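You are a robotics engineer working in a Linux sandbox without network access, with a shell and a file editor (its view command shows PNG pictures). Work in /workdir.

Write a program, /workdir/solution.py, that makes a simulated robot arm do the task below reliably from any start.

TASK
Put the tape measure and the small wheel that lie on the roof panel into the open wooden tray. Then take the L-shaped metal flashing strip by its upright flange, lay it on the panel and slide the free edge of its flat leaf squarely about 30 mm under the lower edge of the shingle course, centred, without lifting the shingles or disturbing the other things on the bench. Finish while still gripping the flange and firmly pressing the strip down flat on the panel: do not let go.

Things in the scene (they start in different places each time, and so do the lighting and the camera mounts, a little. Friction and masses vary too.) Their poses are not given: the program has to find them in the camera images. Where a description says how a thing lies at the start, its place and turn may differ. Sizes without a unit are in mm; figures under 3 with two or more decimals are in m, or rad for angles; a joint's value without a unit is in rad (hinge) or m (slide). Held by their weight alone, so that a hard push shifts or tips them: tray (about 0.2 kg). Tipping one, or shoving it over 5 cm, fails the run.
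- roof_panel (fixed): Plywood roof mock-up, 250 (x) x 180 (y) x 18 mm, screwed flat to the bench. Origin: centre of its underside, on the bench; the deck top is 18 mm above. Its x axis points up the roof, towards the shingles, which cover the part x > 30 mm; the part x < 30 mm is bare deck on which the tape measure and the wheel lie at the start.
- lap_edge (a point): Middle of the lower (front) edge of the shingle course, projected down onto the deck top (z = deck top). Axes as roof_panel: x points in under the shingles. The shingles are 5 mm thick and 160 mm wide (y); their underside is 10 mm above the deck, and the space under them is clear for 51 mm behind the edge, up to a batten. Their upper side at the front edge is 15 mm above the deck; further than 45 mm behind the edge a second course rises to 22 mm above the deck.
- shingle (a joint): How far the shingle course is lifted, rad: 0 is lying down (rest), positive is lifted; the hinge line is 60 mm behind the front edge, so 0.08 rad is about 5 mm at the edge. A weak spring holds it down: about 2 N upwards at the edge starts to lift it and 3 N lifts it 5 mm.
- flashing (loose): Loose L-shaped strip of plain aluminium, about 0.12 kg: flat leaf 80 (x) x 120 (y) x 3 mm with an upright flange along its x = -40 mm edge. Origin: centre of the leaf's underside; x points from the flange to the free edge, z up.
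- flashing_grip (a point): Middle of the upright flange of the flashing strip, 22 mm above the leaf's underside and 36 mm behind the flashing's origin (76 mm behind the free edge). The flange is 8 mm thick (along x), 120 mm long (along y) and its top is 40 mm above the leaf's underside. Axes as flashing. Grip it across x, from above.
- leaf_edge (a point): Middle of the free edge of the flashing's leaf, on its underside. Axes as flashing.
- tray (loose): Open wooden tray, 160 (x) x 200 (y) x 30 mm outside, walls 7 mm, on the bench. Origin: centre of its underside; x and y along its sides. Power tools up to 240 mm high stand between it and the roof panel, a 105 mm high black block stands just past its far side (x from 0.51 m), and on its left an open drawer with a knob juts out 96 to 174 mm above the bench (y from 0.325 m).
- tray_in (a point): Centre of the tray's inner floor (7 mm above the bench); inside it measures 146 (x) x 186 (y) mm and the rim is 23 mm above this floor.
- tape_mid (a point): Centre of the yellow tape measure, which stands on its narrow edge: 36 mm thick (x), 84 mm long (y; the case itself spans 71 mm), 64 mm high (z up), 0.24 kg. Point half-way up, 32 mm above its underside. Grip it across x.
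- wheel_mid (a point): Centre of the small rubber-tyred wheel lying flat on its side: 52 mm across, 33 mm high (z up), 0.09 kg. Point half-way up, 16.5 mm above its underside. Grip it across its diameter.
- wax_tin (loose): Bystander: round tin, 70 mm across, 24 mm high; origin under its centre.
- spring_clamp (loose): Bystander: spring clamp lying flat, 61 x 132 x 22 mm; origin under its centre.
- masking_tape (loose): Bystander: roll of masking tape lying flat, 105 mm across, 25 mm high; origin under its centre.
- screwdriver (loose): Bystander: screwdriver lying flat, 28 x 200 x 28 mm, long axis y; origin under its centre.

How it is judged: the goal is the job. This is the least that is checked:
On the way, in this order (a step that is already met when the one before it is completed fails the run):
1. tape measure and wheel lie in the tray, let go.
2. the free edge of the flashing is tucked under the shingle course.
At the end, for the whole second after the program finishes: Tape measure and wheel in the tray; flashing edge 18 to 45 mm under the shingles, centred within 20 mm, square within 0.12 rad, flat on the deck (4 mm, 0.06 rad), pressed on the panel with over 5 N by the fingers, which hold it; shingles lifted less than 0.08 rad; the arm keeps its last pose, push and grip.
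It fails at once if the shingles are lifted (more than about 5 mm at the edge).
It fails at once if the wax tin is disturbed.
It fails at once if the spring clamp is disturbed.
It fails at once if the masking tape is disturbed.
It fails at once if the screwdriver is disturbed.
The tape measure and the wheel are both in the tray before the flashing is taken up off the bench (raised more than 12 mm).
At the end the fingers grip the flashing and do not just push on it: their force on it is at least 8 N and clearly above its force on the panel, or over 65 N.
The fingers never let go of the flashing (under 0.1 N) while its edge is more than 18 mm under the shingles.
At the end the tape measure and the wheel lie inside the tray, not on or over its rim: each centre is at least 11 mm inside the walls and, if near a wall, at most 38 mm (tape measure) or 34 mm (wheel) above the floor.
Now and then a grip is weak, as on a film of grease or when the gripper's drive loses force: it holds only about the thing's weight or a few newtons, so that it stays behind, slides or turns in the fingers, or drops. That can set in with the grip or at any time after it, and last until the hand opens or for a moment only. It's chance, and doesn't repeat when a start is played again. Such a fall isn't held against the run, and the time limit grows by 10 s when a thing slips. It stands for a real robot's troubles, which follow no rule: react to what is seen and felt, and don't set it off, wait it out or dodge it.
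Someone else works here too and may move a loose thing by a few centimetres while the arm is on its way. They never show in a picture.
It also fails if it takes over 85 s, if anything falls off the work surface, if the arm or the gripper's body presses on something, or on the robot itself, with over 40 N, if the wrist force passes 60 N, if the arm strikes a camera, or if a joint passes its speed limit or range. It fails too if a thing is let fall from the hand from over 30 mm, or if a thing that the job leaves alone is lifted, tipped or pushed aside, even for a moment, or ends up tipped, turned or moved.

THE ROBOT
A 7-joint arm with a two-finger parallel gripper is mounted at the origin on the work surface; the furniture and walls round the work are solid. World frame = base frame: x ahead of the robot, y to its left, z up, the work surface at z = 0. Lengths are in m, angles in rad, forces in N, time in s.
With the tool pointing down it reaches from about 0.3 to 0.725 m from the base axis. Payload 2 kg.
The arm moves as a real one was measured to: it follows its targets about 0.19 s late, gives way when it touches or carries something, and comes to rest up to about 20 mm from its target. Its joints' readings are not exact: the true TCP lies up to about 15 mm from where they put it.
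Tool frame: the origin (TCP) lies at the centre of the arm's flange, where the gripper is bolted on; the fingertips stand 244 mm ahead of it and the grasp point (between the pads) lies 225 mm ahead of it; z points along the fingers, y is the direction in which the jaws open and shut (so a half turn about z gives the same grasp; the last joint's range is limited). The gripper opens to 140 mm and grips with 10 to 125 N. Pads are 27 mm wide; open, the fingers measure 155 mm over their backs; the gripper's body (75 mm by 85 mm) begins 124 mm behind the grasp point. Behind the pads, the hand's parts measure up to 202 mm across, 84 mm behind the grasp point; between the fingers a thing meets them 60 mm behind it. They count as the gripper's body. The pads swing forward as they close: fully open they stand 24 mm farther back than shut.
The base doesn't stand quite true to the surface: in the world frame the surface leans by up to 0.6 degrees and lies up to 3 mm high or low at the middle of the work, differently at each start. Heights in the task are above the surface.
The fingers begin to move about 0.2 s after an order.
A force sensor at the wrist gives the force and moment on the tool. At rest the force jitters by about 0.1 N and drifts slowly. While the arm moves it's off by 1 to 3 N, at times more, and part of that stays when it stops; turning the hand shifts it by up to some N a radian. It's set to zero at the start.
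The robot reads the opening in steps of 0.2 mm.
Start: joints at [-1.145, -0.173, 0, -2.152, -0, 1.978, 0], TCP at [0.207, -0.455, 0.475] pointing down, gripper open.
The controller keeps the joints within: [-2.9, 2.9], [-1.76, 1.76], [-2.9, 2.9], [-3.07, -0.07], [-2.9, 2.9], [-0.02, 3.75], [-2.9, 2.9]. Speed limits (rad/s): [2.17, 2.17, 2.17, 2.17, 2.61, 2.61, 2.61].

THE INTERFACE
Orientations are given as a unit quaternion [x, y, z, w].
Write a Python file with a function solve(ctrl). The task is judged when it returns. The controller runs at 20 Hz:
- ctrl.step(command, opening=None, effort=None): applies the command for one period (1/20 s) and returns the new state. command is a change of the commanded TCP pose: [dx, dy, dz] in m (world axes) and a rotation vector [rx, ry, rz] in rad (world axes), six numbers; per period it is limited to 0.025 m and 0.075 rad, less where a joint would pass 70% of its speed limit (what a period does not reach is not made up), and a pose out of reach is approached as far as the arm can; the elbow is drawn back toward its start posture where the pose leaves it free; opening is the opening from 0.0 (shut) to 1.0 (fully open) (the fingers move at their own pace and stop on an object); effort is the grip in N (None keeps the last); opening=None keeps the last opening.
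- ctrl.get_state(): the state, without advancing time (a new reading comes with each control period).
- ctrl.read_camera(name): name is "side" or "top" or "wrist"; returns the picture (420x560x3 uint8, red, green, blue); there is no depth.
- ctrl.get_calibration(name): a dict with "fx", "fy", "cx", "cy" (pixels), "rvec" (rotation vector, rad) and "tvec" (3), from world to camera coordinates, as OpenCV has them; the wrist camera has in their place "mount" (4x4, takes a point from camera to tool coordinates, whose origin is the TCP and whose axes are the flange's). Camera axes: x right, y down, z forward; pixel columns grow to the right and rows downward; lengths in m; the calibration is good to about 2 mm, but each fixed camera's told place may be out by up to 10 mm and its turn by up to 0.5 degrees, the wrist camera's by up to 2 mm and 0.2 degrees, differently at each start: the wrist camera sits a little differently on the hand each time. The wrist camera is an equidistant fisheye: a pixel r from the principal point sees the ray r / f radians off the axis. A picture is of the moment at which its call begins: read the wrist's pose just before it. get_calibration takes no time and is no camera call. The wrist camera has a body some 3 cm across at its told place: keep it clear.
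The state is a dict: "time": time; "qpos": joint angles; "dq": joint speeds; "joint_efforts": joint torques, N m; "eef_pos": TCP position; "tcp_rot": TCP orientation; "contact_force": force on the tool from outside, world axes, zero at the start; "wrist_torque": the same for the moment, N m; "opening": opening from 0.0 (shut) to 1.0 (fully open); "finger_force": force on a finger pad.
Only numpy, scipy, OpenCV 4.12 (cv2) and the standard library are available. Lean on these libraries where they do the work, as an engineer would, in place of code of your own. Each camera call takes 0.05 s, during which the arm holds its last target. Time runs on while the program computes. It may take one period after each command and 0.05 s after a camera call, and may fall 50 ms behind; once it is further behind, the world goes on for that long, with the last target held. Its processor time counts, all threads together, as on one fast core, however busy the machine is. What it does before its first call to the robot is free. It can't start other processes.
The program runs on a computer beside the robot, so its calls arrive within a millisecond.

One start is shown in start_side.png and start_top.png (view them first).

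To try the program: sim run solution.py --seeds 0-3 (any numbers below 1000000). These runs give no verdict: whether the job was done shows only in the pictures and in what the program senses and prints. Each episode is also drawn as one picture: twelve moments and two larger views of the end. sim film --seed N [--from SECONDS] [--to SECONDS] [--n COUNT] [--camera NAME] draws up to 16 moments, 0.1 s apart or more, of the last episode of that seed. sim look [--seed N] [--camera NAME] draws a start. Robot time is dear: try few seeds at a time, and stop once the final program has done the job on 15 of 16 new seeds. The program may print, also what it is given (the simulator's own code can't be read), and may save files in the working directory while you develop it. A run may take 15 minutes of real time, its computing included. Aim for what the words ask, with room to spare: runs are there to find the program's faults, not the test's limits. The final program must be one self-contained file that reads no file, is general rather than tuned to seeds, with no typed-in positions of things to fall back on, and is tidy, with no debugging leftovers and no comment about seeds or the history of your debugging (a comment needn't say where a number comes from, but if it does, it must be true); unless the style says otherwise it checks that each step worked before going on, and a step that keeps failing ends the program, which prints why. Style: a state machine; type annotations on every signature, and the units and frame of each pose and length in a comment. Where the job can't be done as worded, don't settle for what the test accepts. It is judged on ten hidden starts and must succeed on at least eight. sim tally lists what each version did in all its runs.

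View /workdir/start_side.png

View /workdir/start_top.png

```bash
cd /workdir; ls -la; sim --help; sim run --help; sim look --help; sim film --help; python3 -V; nproc
```

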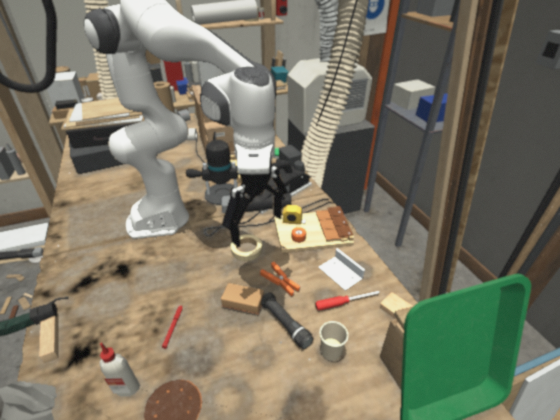

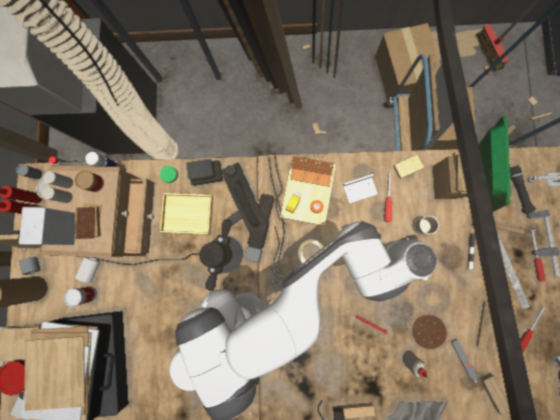

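```text
total 636
drwxr-xr-x  3 agent agent   4096 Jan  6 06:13 .
drwxr-xr-x 23 root  root    4096 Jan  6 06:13 ..
drwxr-xr-x  2 agent agent   4096 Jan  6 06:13 pics
-rw-r--r--  1 agent agent 333069 Jan  1  1970 start_side.png
-rw-r--r--  1 agent agent 301108 Jan  1  1970 start_top.png
usage: sim [-h] {run,look,film,tally} ...

positional arguments:
  {run,look,film,tally}

options:
  -h, --help            show this help message and exit
usage: sim run [-h] [--seeds SEEDS] [--film] program

positional arguments:
  program

options:
  -h, --help     show this help message and exit
  --seeds SEEDS
  --film
usage: sim look [-h] [--seed SEED] [--camera CAMERA]

options:
  -h, --help       show this help message and exit
  --seed SEED
  --camera CAMERA
usage: sim film [-h] [--seed SEED] [--from START] [--to STOP] [--n N]
                [--camera CAMERA]

options:
  -h, --help       show this help message and exit
  --seed SEED
  --from START
  --to STOP
  --n N
  --camera CAMERA
Python 3.13.15
4
```

```bash
cd /workdir; ls pics; for s in 0 1 2 3; do sim look --seed $s; done; sim look --seed 0 --camera wrist; ls pics; sim tally; python3 -c "import cv2,scipy,numpy;print(cv2.__version__,scipy.__version__,numpy.__version__)"; python3 -c "import matplotlib"
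```

```text
picture: /workdir/pics/look_1.png
picture: /workdir/pics/look_2.png
picture: /workdir/pics/look_3.png
picture: /workdir/pics/look_4.png
picture: /workdir/pics/look_5.png
look_1.png
look_2.png
look_3.png
look_4.png
look_5.png
no runs yet
4.12.0 1.16.1 2.3.5
Traceback (most recent call last):
  File "<string>", line 1, in <module>
    import matplotlib
ModuleNotFoundError: No module named 'matplotlib'
```

View /workdir/pics/look_1.png

View /workdir/pics/look_2.png

View /workdir/pics/look_5.png

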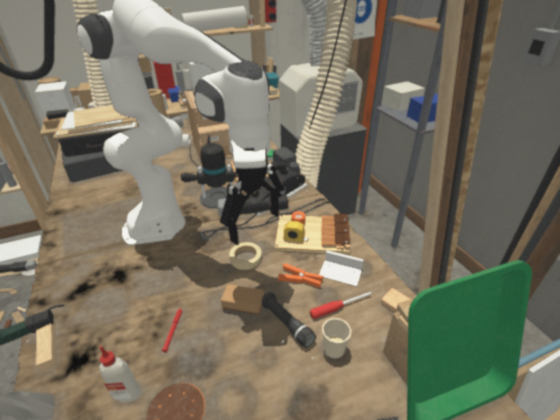

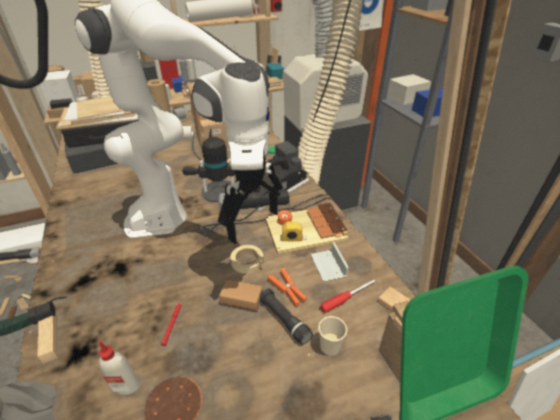

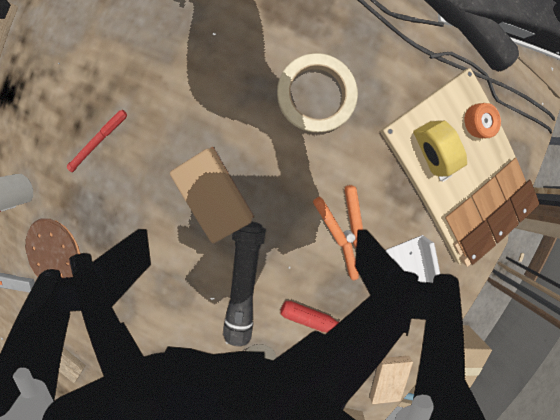

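```bash
cd /workdir; mkdir -p data; cat > probe0.py <<'E'
import numpy as np, cv2, pickle, time
def solve(ctrl):
    np.set_printoptions(precision=4,suppress=True)
    print(ctrl.get_state())
    d={}
    for n in ['side','top','wrist']:
        c=ctrl.get_calibration(n); print(n,c)
        d[n]=(c,ctrl.read_camera(n))
    d['s']=ctrl.get_state()
    pickle.dump(d,open('data/p0.pkl','wb'))
E
sim run probe0.py --seeds 0; ls data pics
python3 - <<'E'
import cv2,numpy as np
import subprocess
for s in range(8):
    print(subprocess.run(f'sim look --seed {s} --camera top',shell=True,capture_output=True,text=True).stdout)
E
```

```text
seed 0: ran (1.45 s)
  peaks (forces smoothed over 0.04 s; joint_speed as a share of its limit): {'wrist_N': 0.05, 'joint_speed': 0.0}
  printed:
    {'time': 0.0, 'qpos': array([-1.145 , -0.1706,  0.    , -2.1526, -0.    ,  1.9784,  0.    ]), 'dq': array([-0.0037, -0.0019, -0.0033, -0.0003,  0.0019,  0.0057,  0.0006]), 'joint_efforts': array([ -0.077 , -26.0993,  -0.2465,  24.2237,   0.6474,   2.6434,
            -0.0272]), 'eef_pos': array([ 0.2066, -0.4556,  0.4733]), 'tcp_rot': array([ 0.8405, -0.5417, -0.0015, -0.001 ]), 'contact_force': array([0., 0., 0.]), 'wrist_torque': array([-0.0015, -0.001 , -0.0023]), 'finger_force': 0.0, 'opening': 0.9999428571428571}
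    side {'fx': 362.2258652157677, 'fy': 362.2258652157677, 'cx': 278.1539030313595, 'cy': 208.94834610634666, 'rvec': array([ 2.1584, -0.443 ,  0.1919]), 'tvec': array([-0.4158,  0.0574,  1.3549])}
    top {'fx': 344.04607617577494, 'fy': 344.04607617577494, 'cx': 279.80932837173896, 'cy': 208.6869216012592, 'rvec': array([ 2.1456, -2.1504,  0.0792]), 'tvec': array([-0.1343,  0.4123,  1.3403])}
    wrist {'fx': 325.19226210127806, 'fy': 325.19226210127806, 'cx': 280.8574256632814, 'cy': 205.709952812486, 'mount': array([[ 0.0005,  0.9766,  0.2151, -0.0719],
           [-1.    ,  0.0006, -0.0004, -0.0208],
           [-0.0005, -0.2151,  0.9766,  0.0197],
           [ 0.    ,  0.    ,  0.    ,  1.    ]])}
1 run
data:
p0.pkl

pics:
look_1.png
look_2.png
look_3.png
look_4.png
look_5.png
picture: /workdir/pics/look_6.png

picture: /workdir/pics/look_7.png

picture: /workdir/pics/look_8.png

picture: /workdir/pics/look_9.png

picture: /workdir/pics/look_10.png

picture: /workdir/pics/look_11.png

picture: /workdir/pics/look_12.png

picture: /workdir/pics/look_13.png
```

```bash
cd /workdir; python3 - <<'E'
import cv2,numpy as np,subprocess,re
ims=[]
fs=[f'pics/look_{i}.png' for i in range(6,14)]
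for s in range(8,20):
    o=subprocess.run(f'sim look --seed {s} --camera top',shell=True,capture_output=True,text=True).stdout
    fs.append(o.split()[-1])
for k,f in enumerate(fs):
    im=cv2.imread(f); cv2.imwrite(f'data/top{k}.png',im)
    ims.append(cv2.resize(im[135:285,130:430],None,fx=2,fy=2,interpolation=cv2.INTER_CUBIC))
cv2.imwrite('m1.png',np.vstack([np.hstack(ims[i:i+3]) for i in range(0,12,3)]))
cv2.imwrite('m2.png',np.vstack([np.hstack(ims[i:i+2]) for i in range(12,20,2)]))
E
```

View /workdir/m1.png

View /workdir/m2.png

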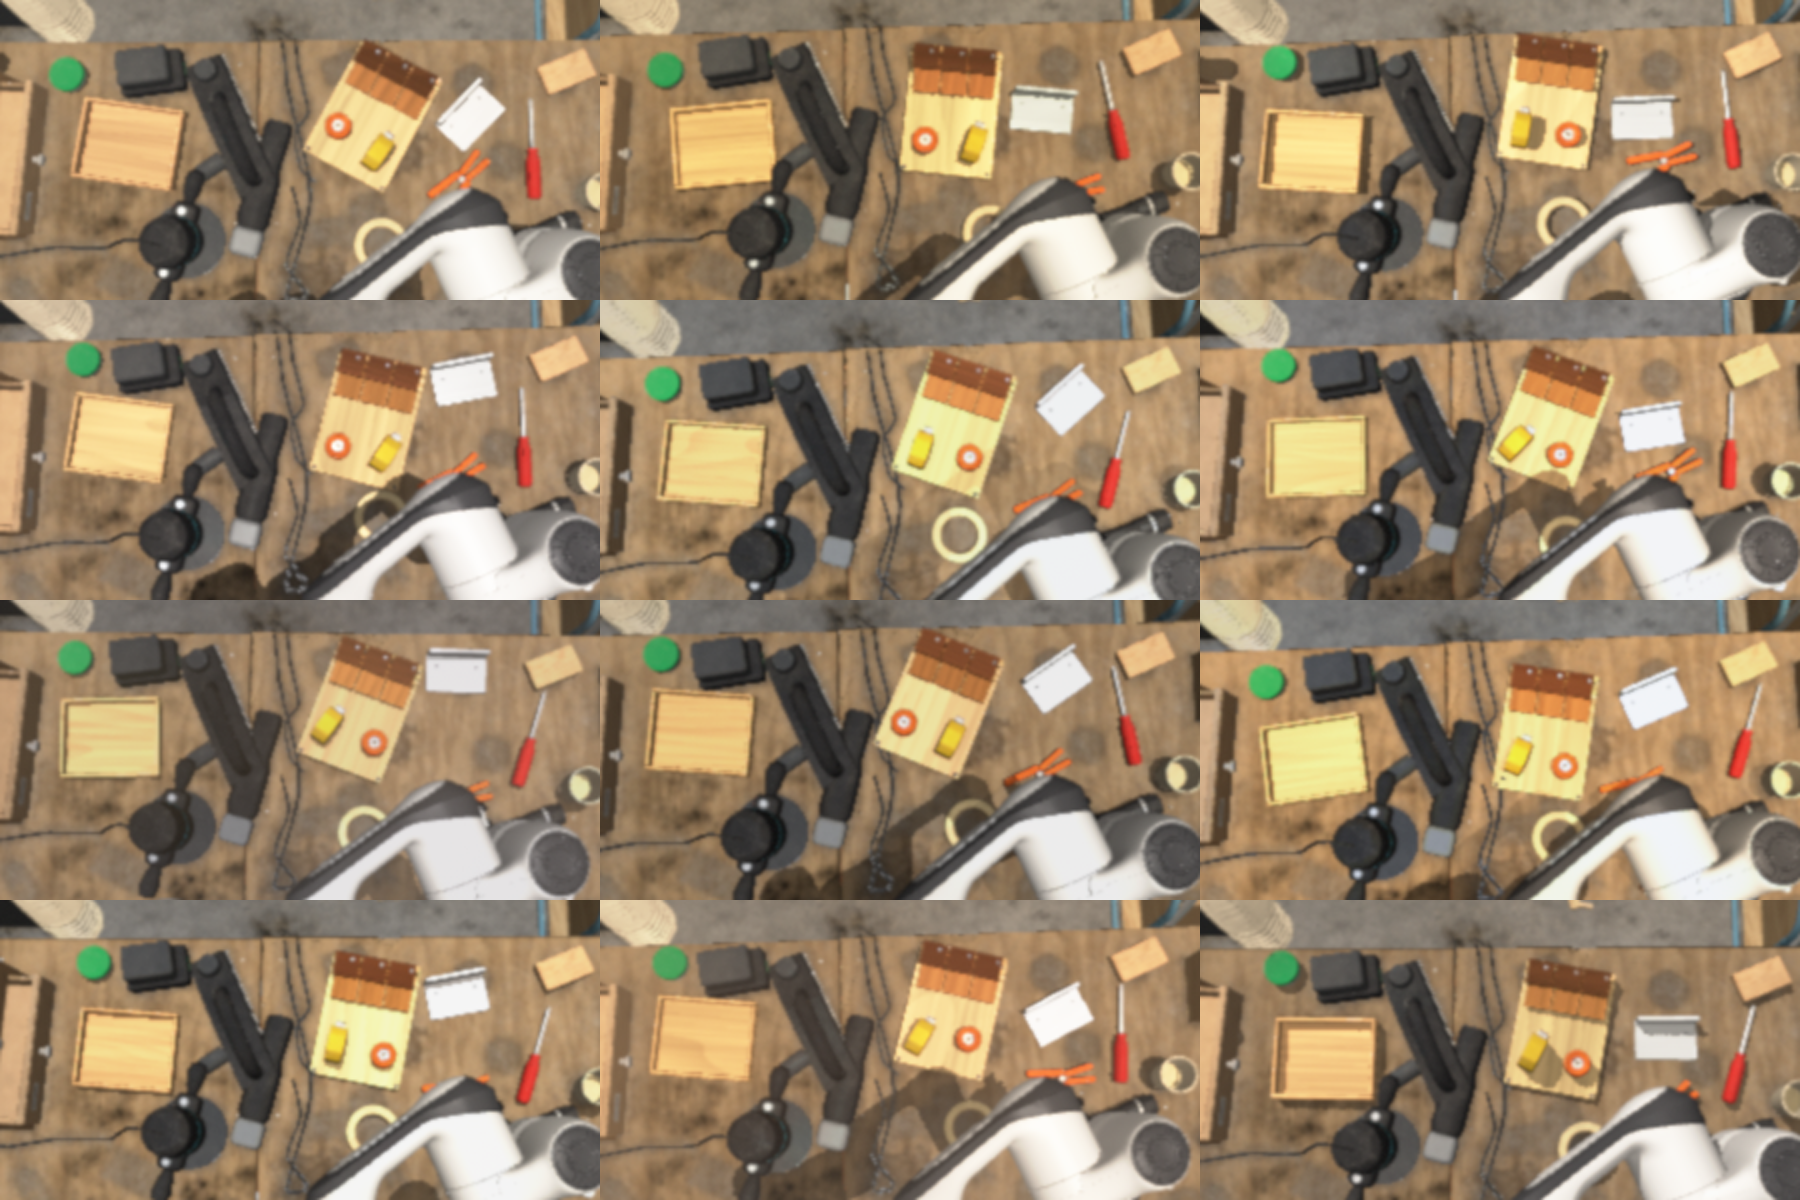

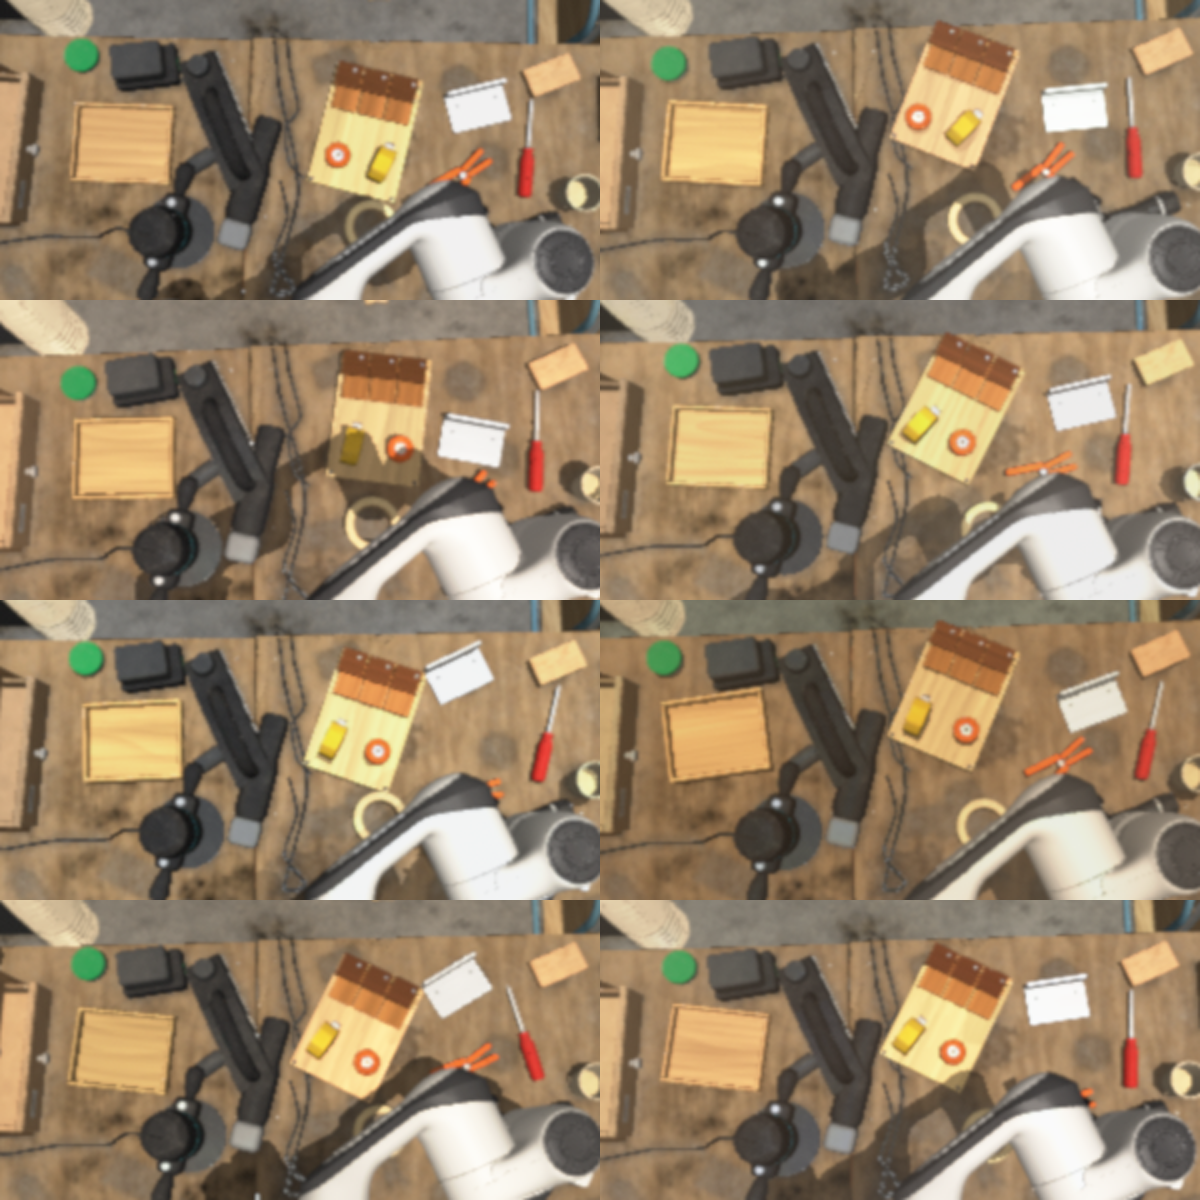

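```bash
cd /workdir; python3 - <<'E'
import cv2,numpy as np,pickle
d=pickle.load(open('data/p0.pkl','rb'))
for n in ['top','side']:
    c,im=d[n]; R=cv2.Rodrigues(c['rvec'])[0]; print(n,-R.T@c['tvec'])
c,im=d['top']
xs=np.arange(0.8,0.0,-0.001); ys=np.arange(0.6,-0.8,-0.001)
X,Y=np.meshgrid(xs,ys,indexing='ij'); P=np.stack([X,Y,0*X+0.01],-1)@cv2.Rodrigues(c['rvec'])[0].T+c['tvec']
o=cv2.remap(im,(P[...,0]/P[...,2]*c['fx']+c['cx']).astype('f'),(P[...,1]/P[...,2]*c['fy']+c['cy']).astype('f'),cv2.INTER_CUBIC)[...,::-1].copy()
for i in range(0,800,100): cv2.line(o,(0,i),(1400,i),(255,0,0),1); cv2.putText(o,f'{0.8-i/1000:.1f}',(0,i+12),0,0.5,(0,255,255))
for i in range(0,1400,100): cv2.line(o,(i,0),(i,800),(255,0,0),1); cv2.putText(o,f'{0.6-i/1000:.1f}',(i,30),0,0.5,(0,255,255))
cv2.imwrite('m1.png',o)
E
```

View /workdir/m1.png

```text
top [ 0.26324132 -0.18372412  1.37157898]
side [-0.00275023 -1.15030583  0.82982085]
```

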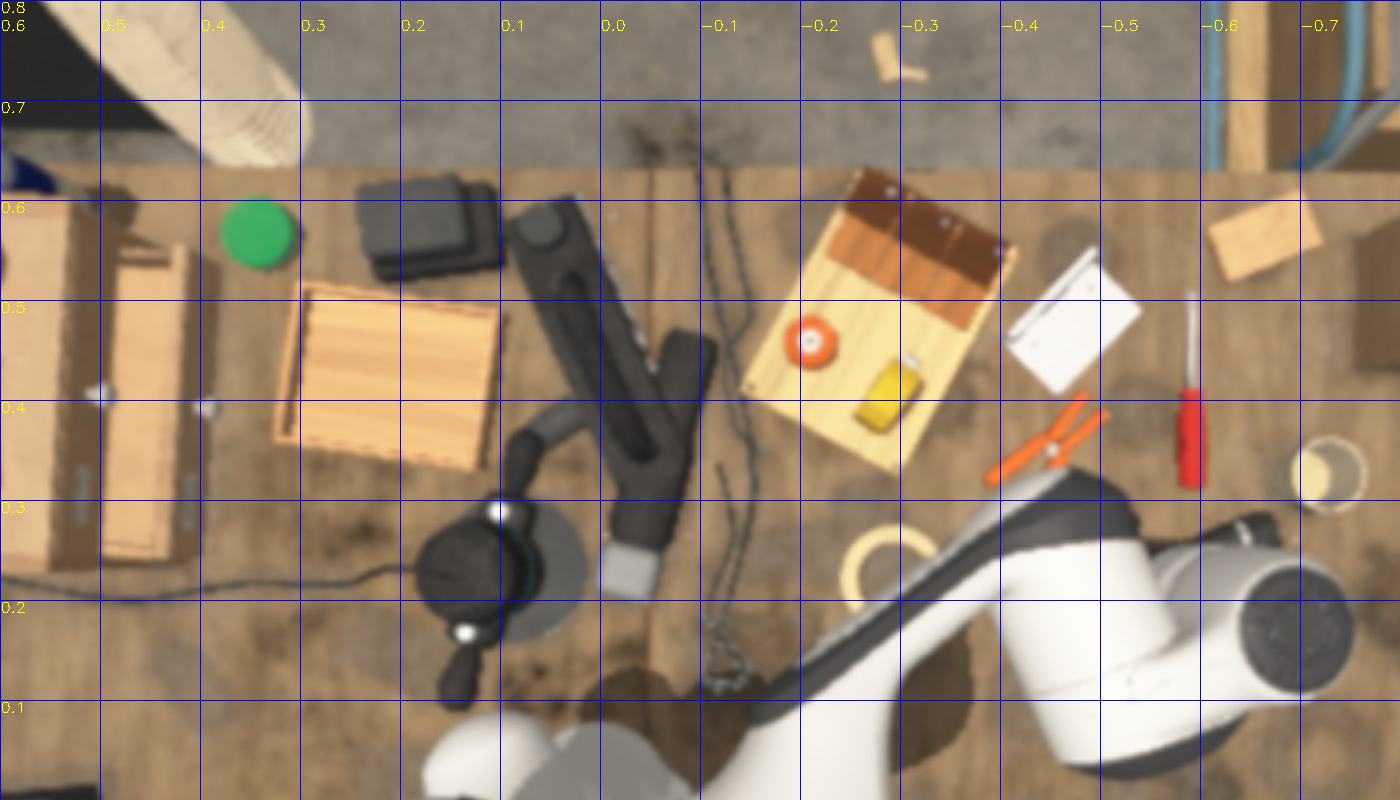

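```bash
cd /workdir; cat > probe1.py <<'E'
import numpy as np, cv2, pickle, time, os
from scipy.spatial.transform import Rotation as Rot
def down(psi): return Rot.from_euler('z',psi)*Rot.from_euler('x',np.pi)
def solve(ctrl):
    np.set_printoptions(precision=4,suppress=True)
    s=ctrl.get_state(); P=np.array([0.207,-0.455,0.475]); R=Rot.from_quat(s['tcp_rot'])
    log=[];pics=[]
    cal={n:ctrl.get_calibration(n) for n in ['side','top','wrist']}
    def snap(n='wrist'):
        s=ctrl.get_state(); pics.append((n,s,ctrl.read_camera(n)))
    def go(p,psi,T,op=None,wait=16):
        nonlocal P,R
        p=np.array(p); dp=p-P; dr=(down(np.radians(psi))*R.inv()).as_rotvec(); n=int(T*20); u0=0
        for i in range(n+wait):
            t=min(1,(i+1)/n); u=t**3*(10-15*t+6*t*t)
            s=ctrl.step(np.r_[dp,dr]*(u-u0),op); P=P+dp*(u-u0); R=Rot.from_rotvec(dr*(u-u0))*R; u0=u
            log.append((P.copy(),R.as_quat(),s))
        print(p,psi,'err mm',(s['eef_pos']-P)*1e3,np.degrees((Rot.from_quat(s['tcp_rot'])*R.inv()).as_rotvec()),s['contact_force'],s['qpos'],s['opening'])
    snap('top');snap('side');snap()
    go([0.46,-0.33,0.50],-25,1.8);snap()
    go([0.44,-0.25,0.42],-20,1.0,0.6);snap()
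    go([0.44,-0.25,0.36],-20,0.8,0.5);snap()
    go([0.44,-0.25,0.56],-20,1.2,0.3);snap()
    go([0.42,0.20,0.56],0,2.0,0.3);snap();snap('top');snap('side')
    go([0.42,0.20,0.40],0,1.0,0.3);snap()
    go([0.42,0.20,0.56],0,1.0,0.3)
    go([0.46,-0.33,0.56],-40,2.0,0.4);snap()
    go([0.51,-0.45,0.42],-70,1.5,0.4);snap()
    go([0.51,-0.45,0.34],-70,1.0,0.4);snap()
    go([0.51,-0.45,0.40],-70,1.0,0.05);snap()
    go([0.43,-0.25,0.40],70,2.6,0.05);snap()
    k=len([f for f in os.listdir('data') if f.startswith('p1_')])
    pickle.dump((cal,log,pics),open(f'data/p1_{k}.pkl','wb'))
E
sim run probe1.py --seeds 0-1; python3 - <<'E'
import cv2,numpy as np,pickle
for k in range(2):
    cal,log,pics=pickle.load(open(f'data/p1_{k}.pkl','rb'))
    ims=[p[2][...,::-1] for p in pics[3:] if p[0]=='wrist']; ims+=[pics[8][2][...,::-1]]
    cv2.imwrite(f'm{k+1}.png',np.vstack([np.hstack(ims[i:i+3]) for i in range(0,12,3)]))
E
```

View /workdir/m1.png

View /workdir/m2.png

```text
seed 0: ran (28.6 s)
  peaks (forces smoothed over 0.04 s; joint_speed as a share of its limit): {'wrist_N': 1.93, 'joint_speed': 0.53}
  printed:
    [ 0.46 -0.33  0.5 ] -25 err mm [-3.0427  2.6338 -6.3992] [-0.3439 -1.0169 -1.16  ] [-2.2296 -0.0111 -0.5862] [-0.7857  0.0005  0.1634 -1.9096  0.0056  1.928  -0.1676] 0.9999428571428571
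    [ 0.44 -0.25  0.42] -20 err mm [ 4.6898 -3.6122 -5.4836] [ 0.2521  1.1027 -0.3215] [-1.9057 -0.1171 -0.1614] [-0.6452 -0.084   0.1252 -2.2075  0.0055  2.1053 -0.1688] 0.5993142857142857
    [ 0.44 -0.25  0.36] -20 err mm [-0.264  -0.7468 -3.4808] [ 0.4868  0.6007 -0.2513] [-2.1595 -0.1955 -0.0573] [-0.5953 -0.027   0.0768 -2.304   0.0056  2.2638 -0.1688] 0.49997142857142857
    [ 0.44 -0.25  0.56] -20 err mm [-2.1305  0.5938 -5.6025] [-0.6308 -0.8263 -0.3109] [-1.6157 -0.0864 -0.3423] [-0.5627 -0.1904  0.0413 -1.9705  0.0056  1.7982 -0.1688] 0.29965714285714284
    [0.42 0.2  0.56] 0 err mm [-5.5219 -3.5138 -5.5642] [0.5149 0.4881 1.003 ] [-2.8949 -1.0154 -0.308 ] [ 0.0774 -0.34    0.3103 -2.0952  0.1156  1.7642  0.3306] 0.29965714285714284
    [0.42 0.2  0.4 ] 0 err mm [ 0.8687 -1.1677 -4.0776] [0.5689 1.1319 0.9216] [-2.4812 -0.884  -0.1962] [ 0.2522 -0.2034  0.1825 -2.3877  0.0653  2.1727  0.3773] 0.29965714285714284
    [0.42 0.2  0.56] 0 err mm [-1.5738 -1.752  -5.1241] [ 1.2068 -0.6497  1.0821] [-2.8589 -1.1993 -0.3229] [ 0.3352 -0.3174  0.0902 -2.0953  0.044   1.7977  0.3928] 0.29965714285714284
    [ 0.46 -0.33  0.56] -40 err mm [-2.0312  2.3184 -6.5932] [-1.1226 -0.4312 -0.7095] [-1.5239 -0.2339 -0.6469] [-0.2849 -0.0063 -0.3332 -1.7646 -0.0141  1.776   0.0952] 0.40062857142857144
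    [ 0.51 -0.45  0.42] -70 err mm [-3.6517  2.8428 -5.782 ] [0.4646 0.1678 1.1436] [-0.0912  0.1695  0.1323] [-0.5677  0.4158 -0.1892 -1.5465  0.086   1.9466  0.4284] 0.40062857142857144
    [ 0.51 -0.45  0.34] -70 err mm [ 0.5989 -0.9962 -5.6367] [0.7198 0.2469 0.9941] [-0.0047  0.363   0.1417] [-0.642   0.5002 -0.0978 -1.6181  0.0618  2.1038  0.4445] 0.40062857142857144
    [ 0.51 -0.45  0.4 ] -70 err mm [ 0.7307 -0.7562 -8.7802] [-0.2363 -0.968   1.07  ] [-0.0818 -0.0505 -0.062 ] [-0.6735  0.4384 -0.0607 -1.5691  0.0379  2.0217  0.4585] 0.05048571428571429
    [ 0.43 -0.25  0.4 ] 70 err mm [ 4.7161 -2.9874 -6.274 ] [ 0.432   1.5219 -8.0584] [-2.7952 -4.0312 -0.3451] [-0.6312 -0.0846  0.1031 -2.2633  0.0044  2.152  -1.6121] 0.05048571428571429
seed 1: ran (28.6 s)
  peaks (forces smoothed over 0.04 s; joint_speed as a share of its limit): {'wrist_N': 1.93, 'joint_speed': 0.53}
  printed:
    [ 0.46 -0.33  0.5 ] -25 err mm [-3.0449  2.6301 -6.3932] [-0.3441 -1.0172 -1.1606] [ 0.6529  1.3046 -0.3166] [-0.7857  0.0005  0.1634 -1.9096  0.0056  1.928  -0.1676] 0.9999428571428571
    [ 0.44 -0.25  0.42] -20 err mm [ 4.6912 -3.6093 -5.4776] [ 0.2526  1.1025 -0.3226] [ 0.8592  1.3426 -0.3914] [-0.6452 -0.084   0.1252 -2.2075  0.0056  2.1053 -0.1688] 0.5993142857142857
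    [ 0.44 -0.25  0.36] -20 err mm [-0.2569 -0.7426 -3.4867] [ 0.4872  0.6023 -0.2504] [0.3653 1.3877 0.2776] [-0.5953 -0.027   0.0768 -2.304   0.0056  2.2637 -0.1688] 0.49997142857142857
    [ 0.44 -0.25  0.56] -20 err mm [-2.1422  0.5923 -5.6034] [-0.6303 -0.8255 -0.3119] [1.1016 1.2224 0.3034] [-0.5627 -0.1905  0.0413 -1.9705  0.0056  1.7982 -0.1688] 0.29965714285714284
    [0.42 0.2  0.56] 0 err mm [-5.5141 -3.5081 -5.5712] [0.514  0.4901 1.0037] [ 1.0986  2.0464 -0.3744] [ 0.0774 -0.3399  0.3103 -2.0952  0.1156  1.7642  0.3306] 0.29965714285714284
    [0.42 0.2  0.4 ] 0 err mm [ 0.8727 -1.1557 -4.0877] [0.5682 1.1341 0.9226] [0.6768 2.0711 0.4196] [ 0.2522 -0.2033  0.1825 -2.3877  0.0653  2.1727  0.3773] 0.29965714285714284
    [0.42 0.2  0.56] 0 err mm [-1.5681 -1.748  -5.143 ] [ 1.2059 -0.649   1.0814] [ 0.5827  2.1231 -0.1817] [ 0.3352 -0.3174  0.0902 -2.0953  0.044   1.7977  0.3929] 0.29965714285714284
    [ 0.46 -0.33  0.56] -40 err mm [-2.0329  2.3001 -6.6004] [-1.1215 -0.4303 -0.7125] [0.7786 0.8026 0.0557] [-0.2849 -0.0062 -0.3332 -1.7646 -0.014   1.776   0.0952] 0.40062857142857144
    [ 0.51 -0.45  0.42] -70 err mm [-3.6398  2.8527 -5.8061] [0.4659 0.171  1.145 ] [-0.3107 -0.0179 -0.4721] [-0.5677  0.4158 -0.1892 -1.5465  0.0859  1.9466  0.4284] 0.40062857142857144
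    [ 0.51 -0.45  0.34] -70 err mm [ 0.6074 -0.9888 -5.6441] [0.7211 0.2477 0.9943] [0.0295 0.244  0.1369] [-0.642   0.5002 -0.0977 -1.6181  0.0618  2.1037  0.4445] 0.40062857142857144
    [ 0.51 -0.45  0.4 ] -70 err mm [ 0.7294 -0.7592 -8.7757] [-0.2368 -0.9685  1.0697] [0.1996 0.3048 0.0992] [-0.6735  0.4384 -0.0607 -1.5691  0.0379  2.0217  0.4585] 0.05048571428571429
    [ 0.43 -0.25  0.4 ] 70 err mm [ 4.7207 -2.979  -6.2668] [ 0.4314  1.5216 -8.0587] [-0.3903  2.8691  0.1813] [-0.6312 -0.0846  0.1031 -2.2633  0.0044  2.152  -1.6121] 0.05048571428571429
seed 0 drawn, picture: /workdir/pics/film_3_0.png
seed 1 drawn, picture: /workdir/pics/film_3_1.png
2 run
```

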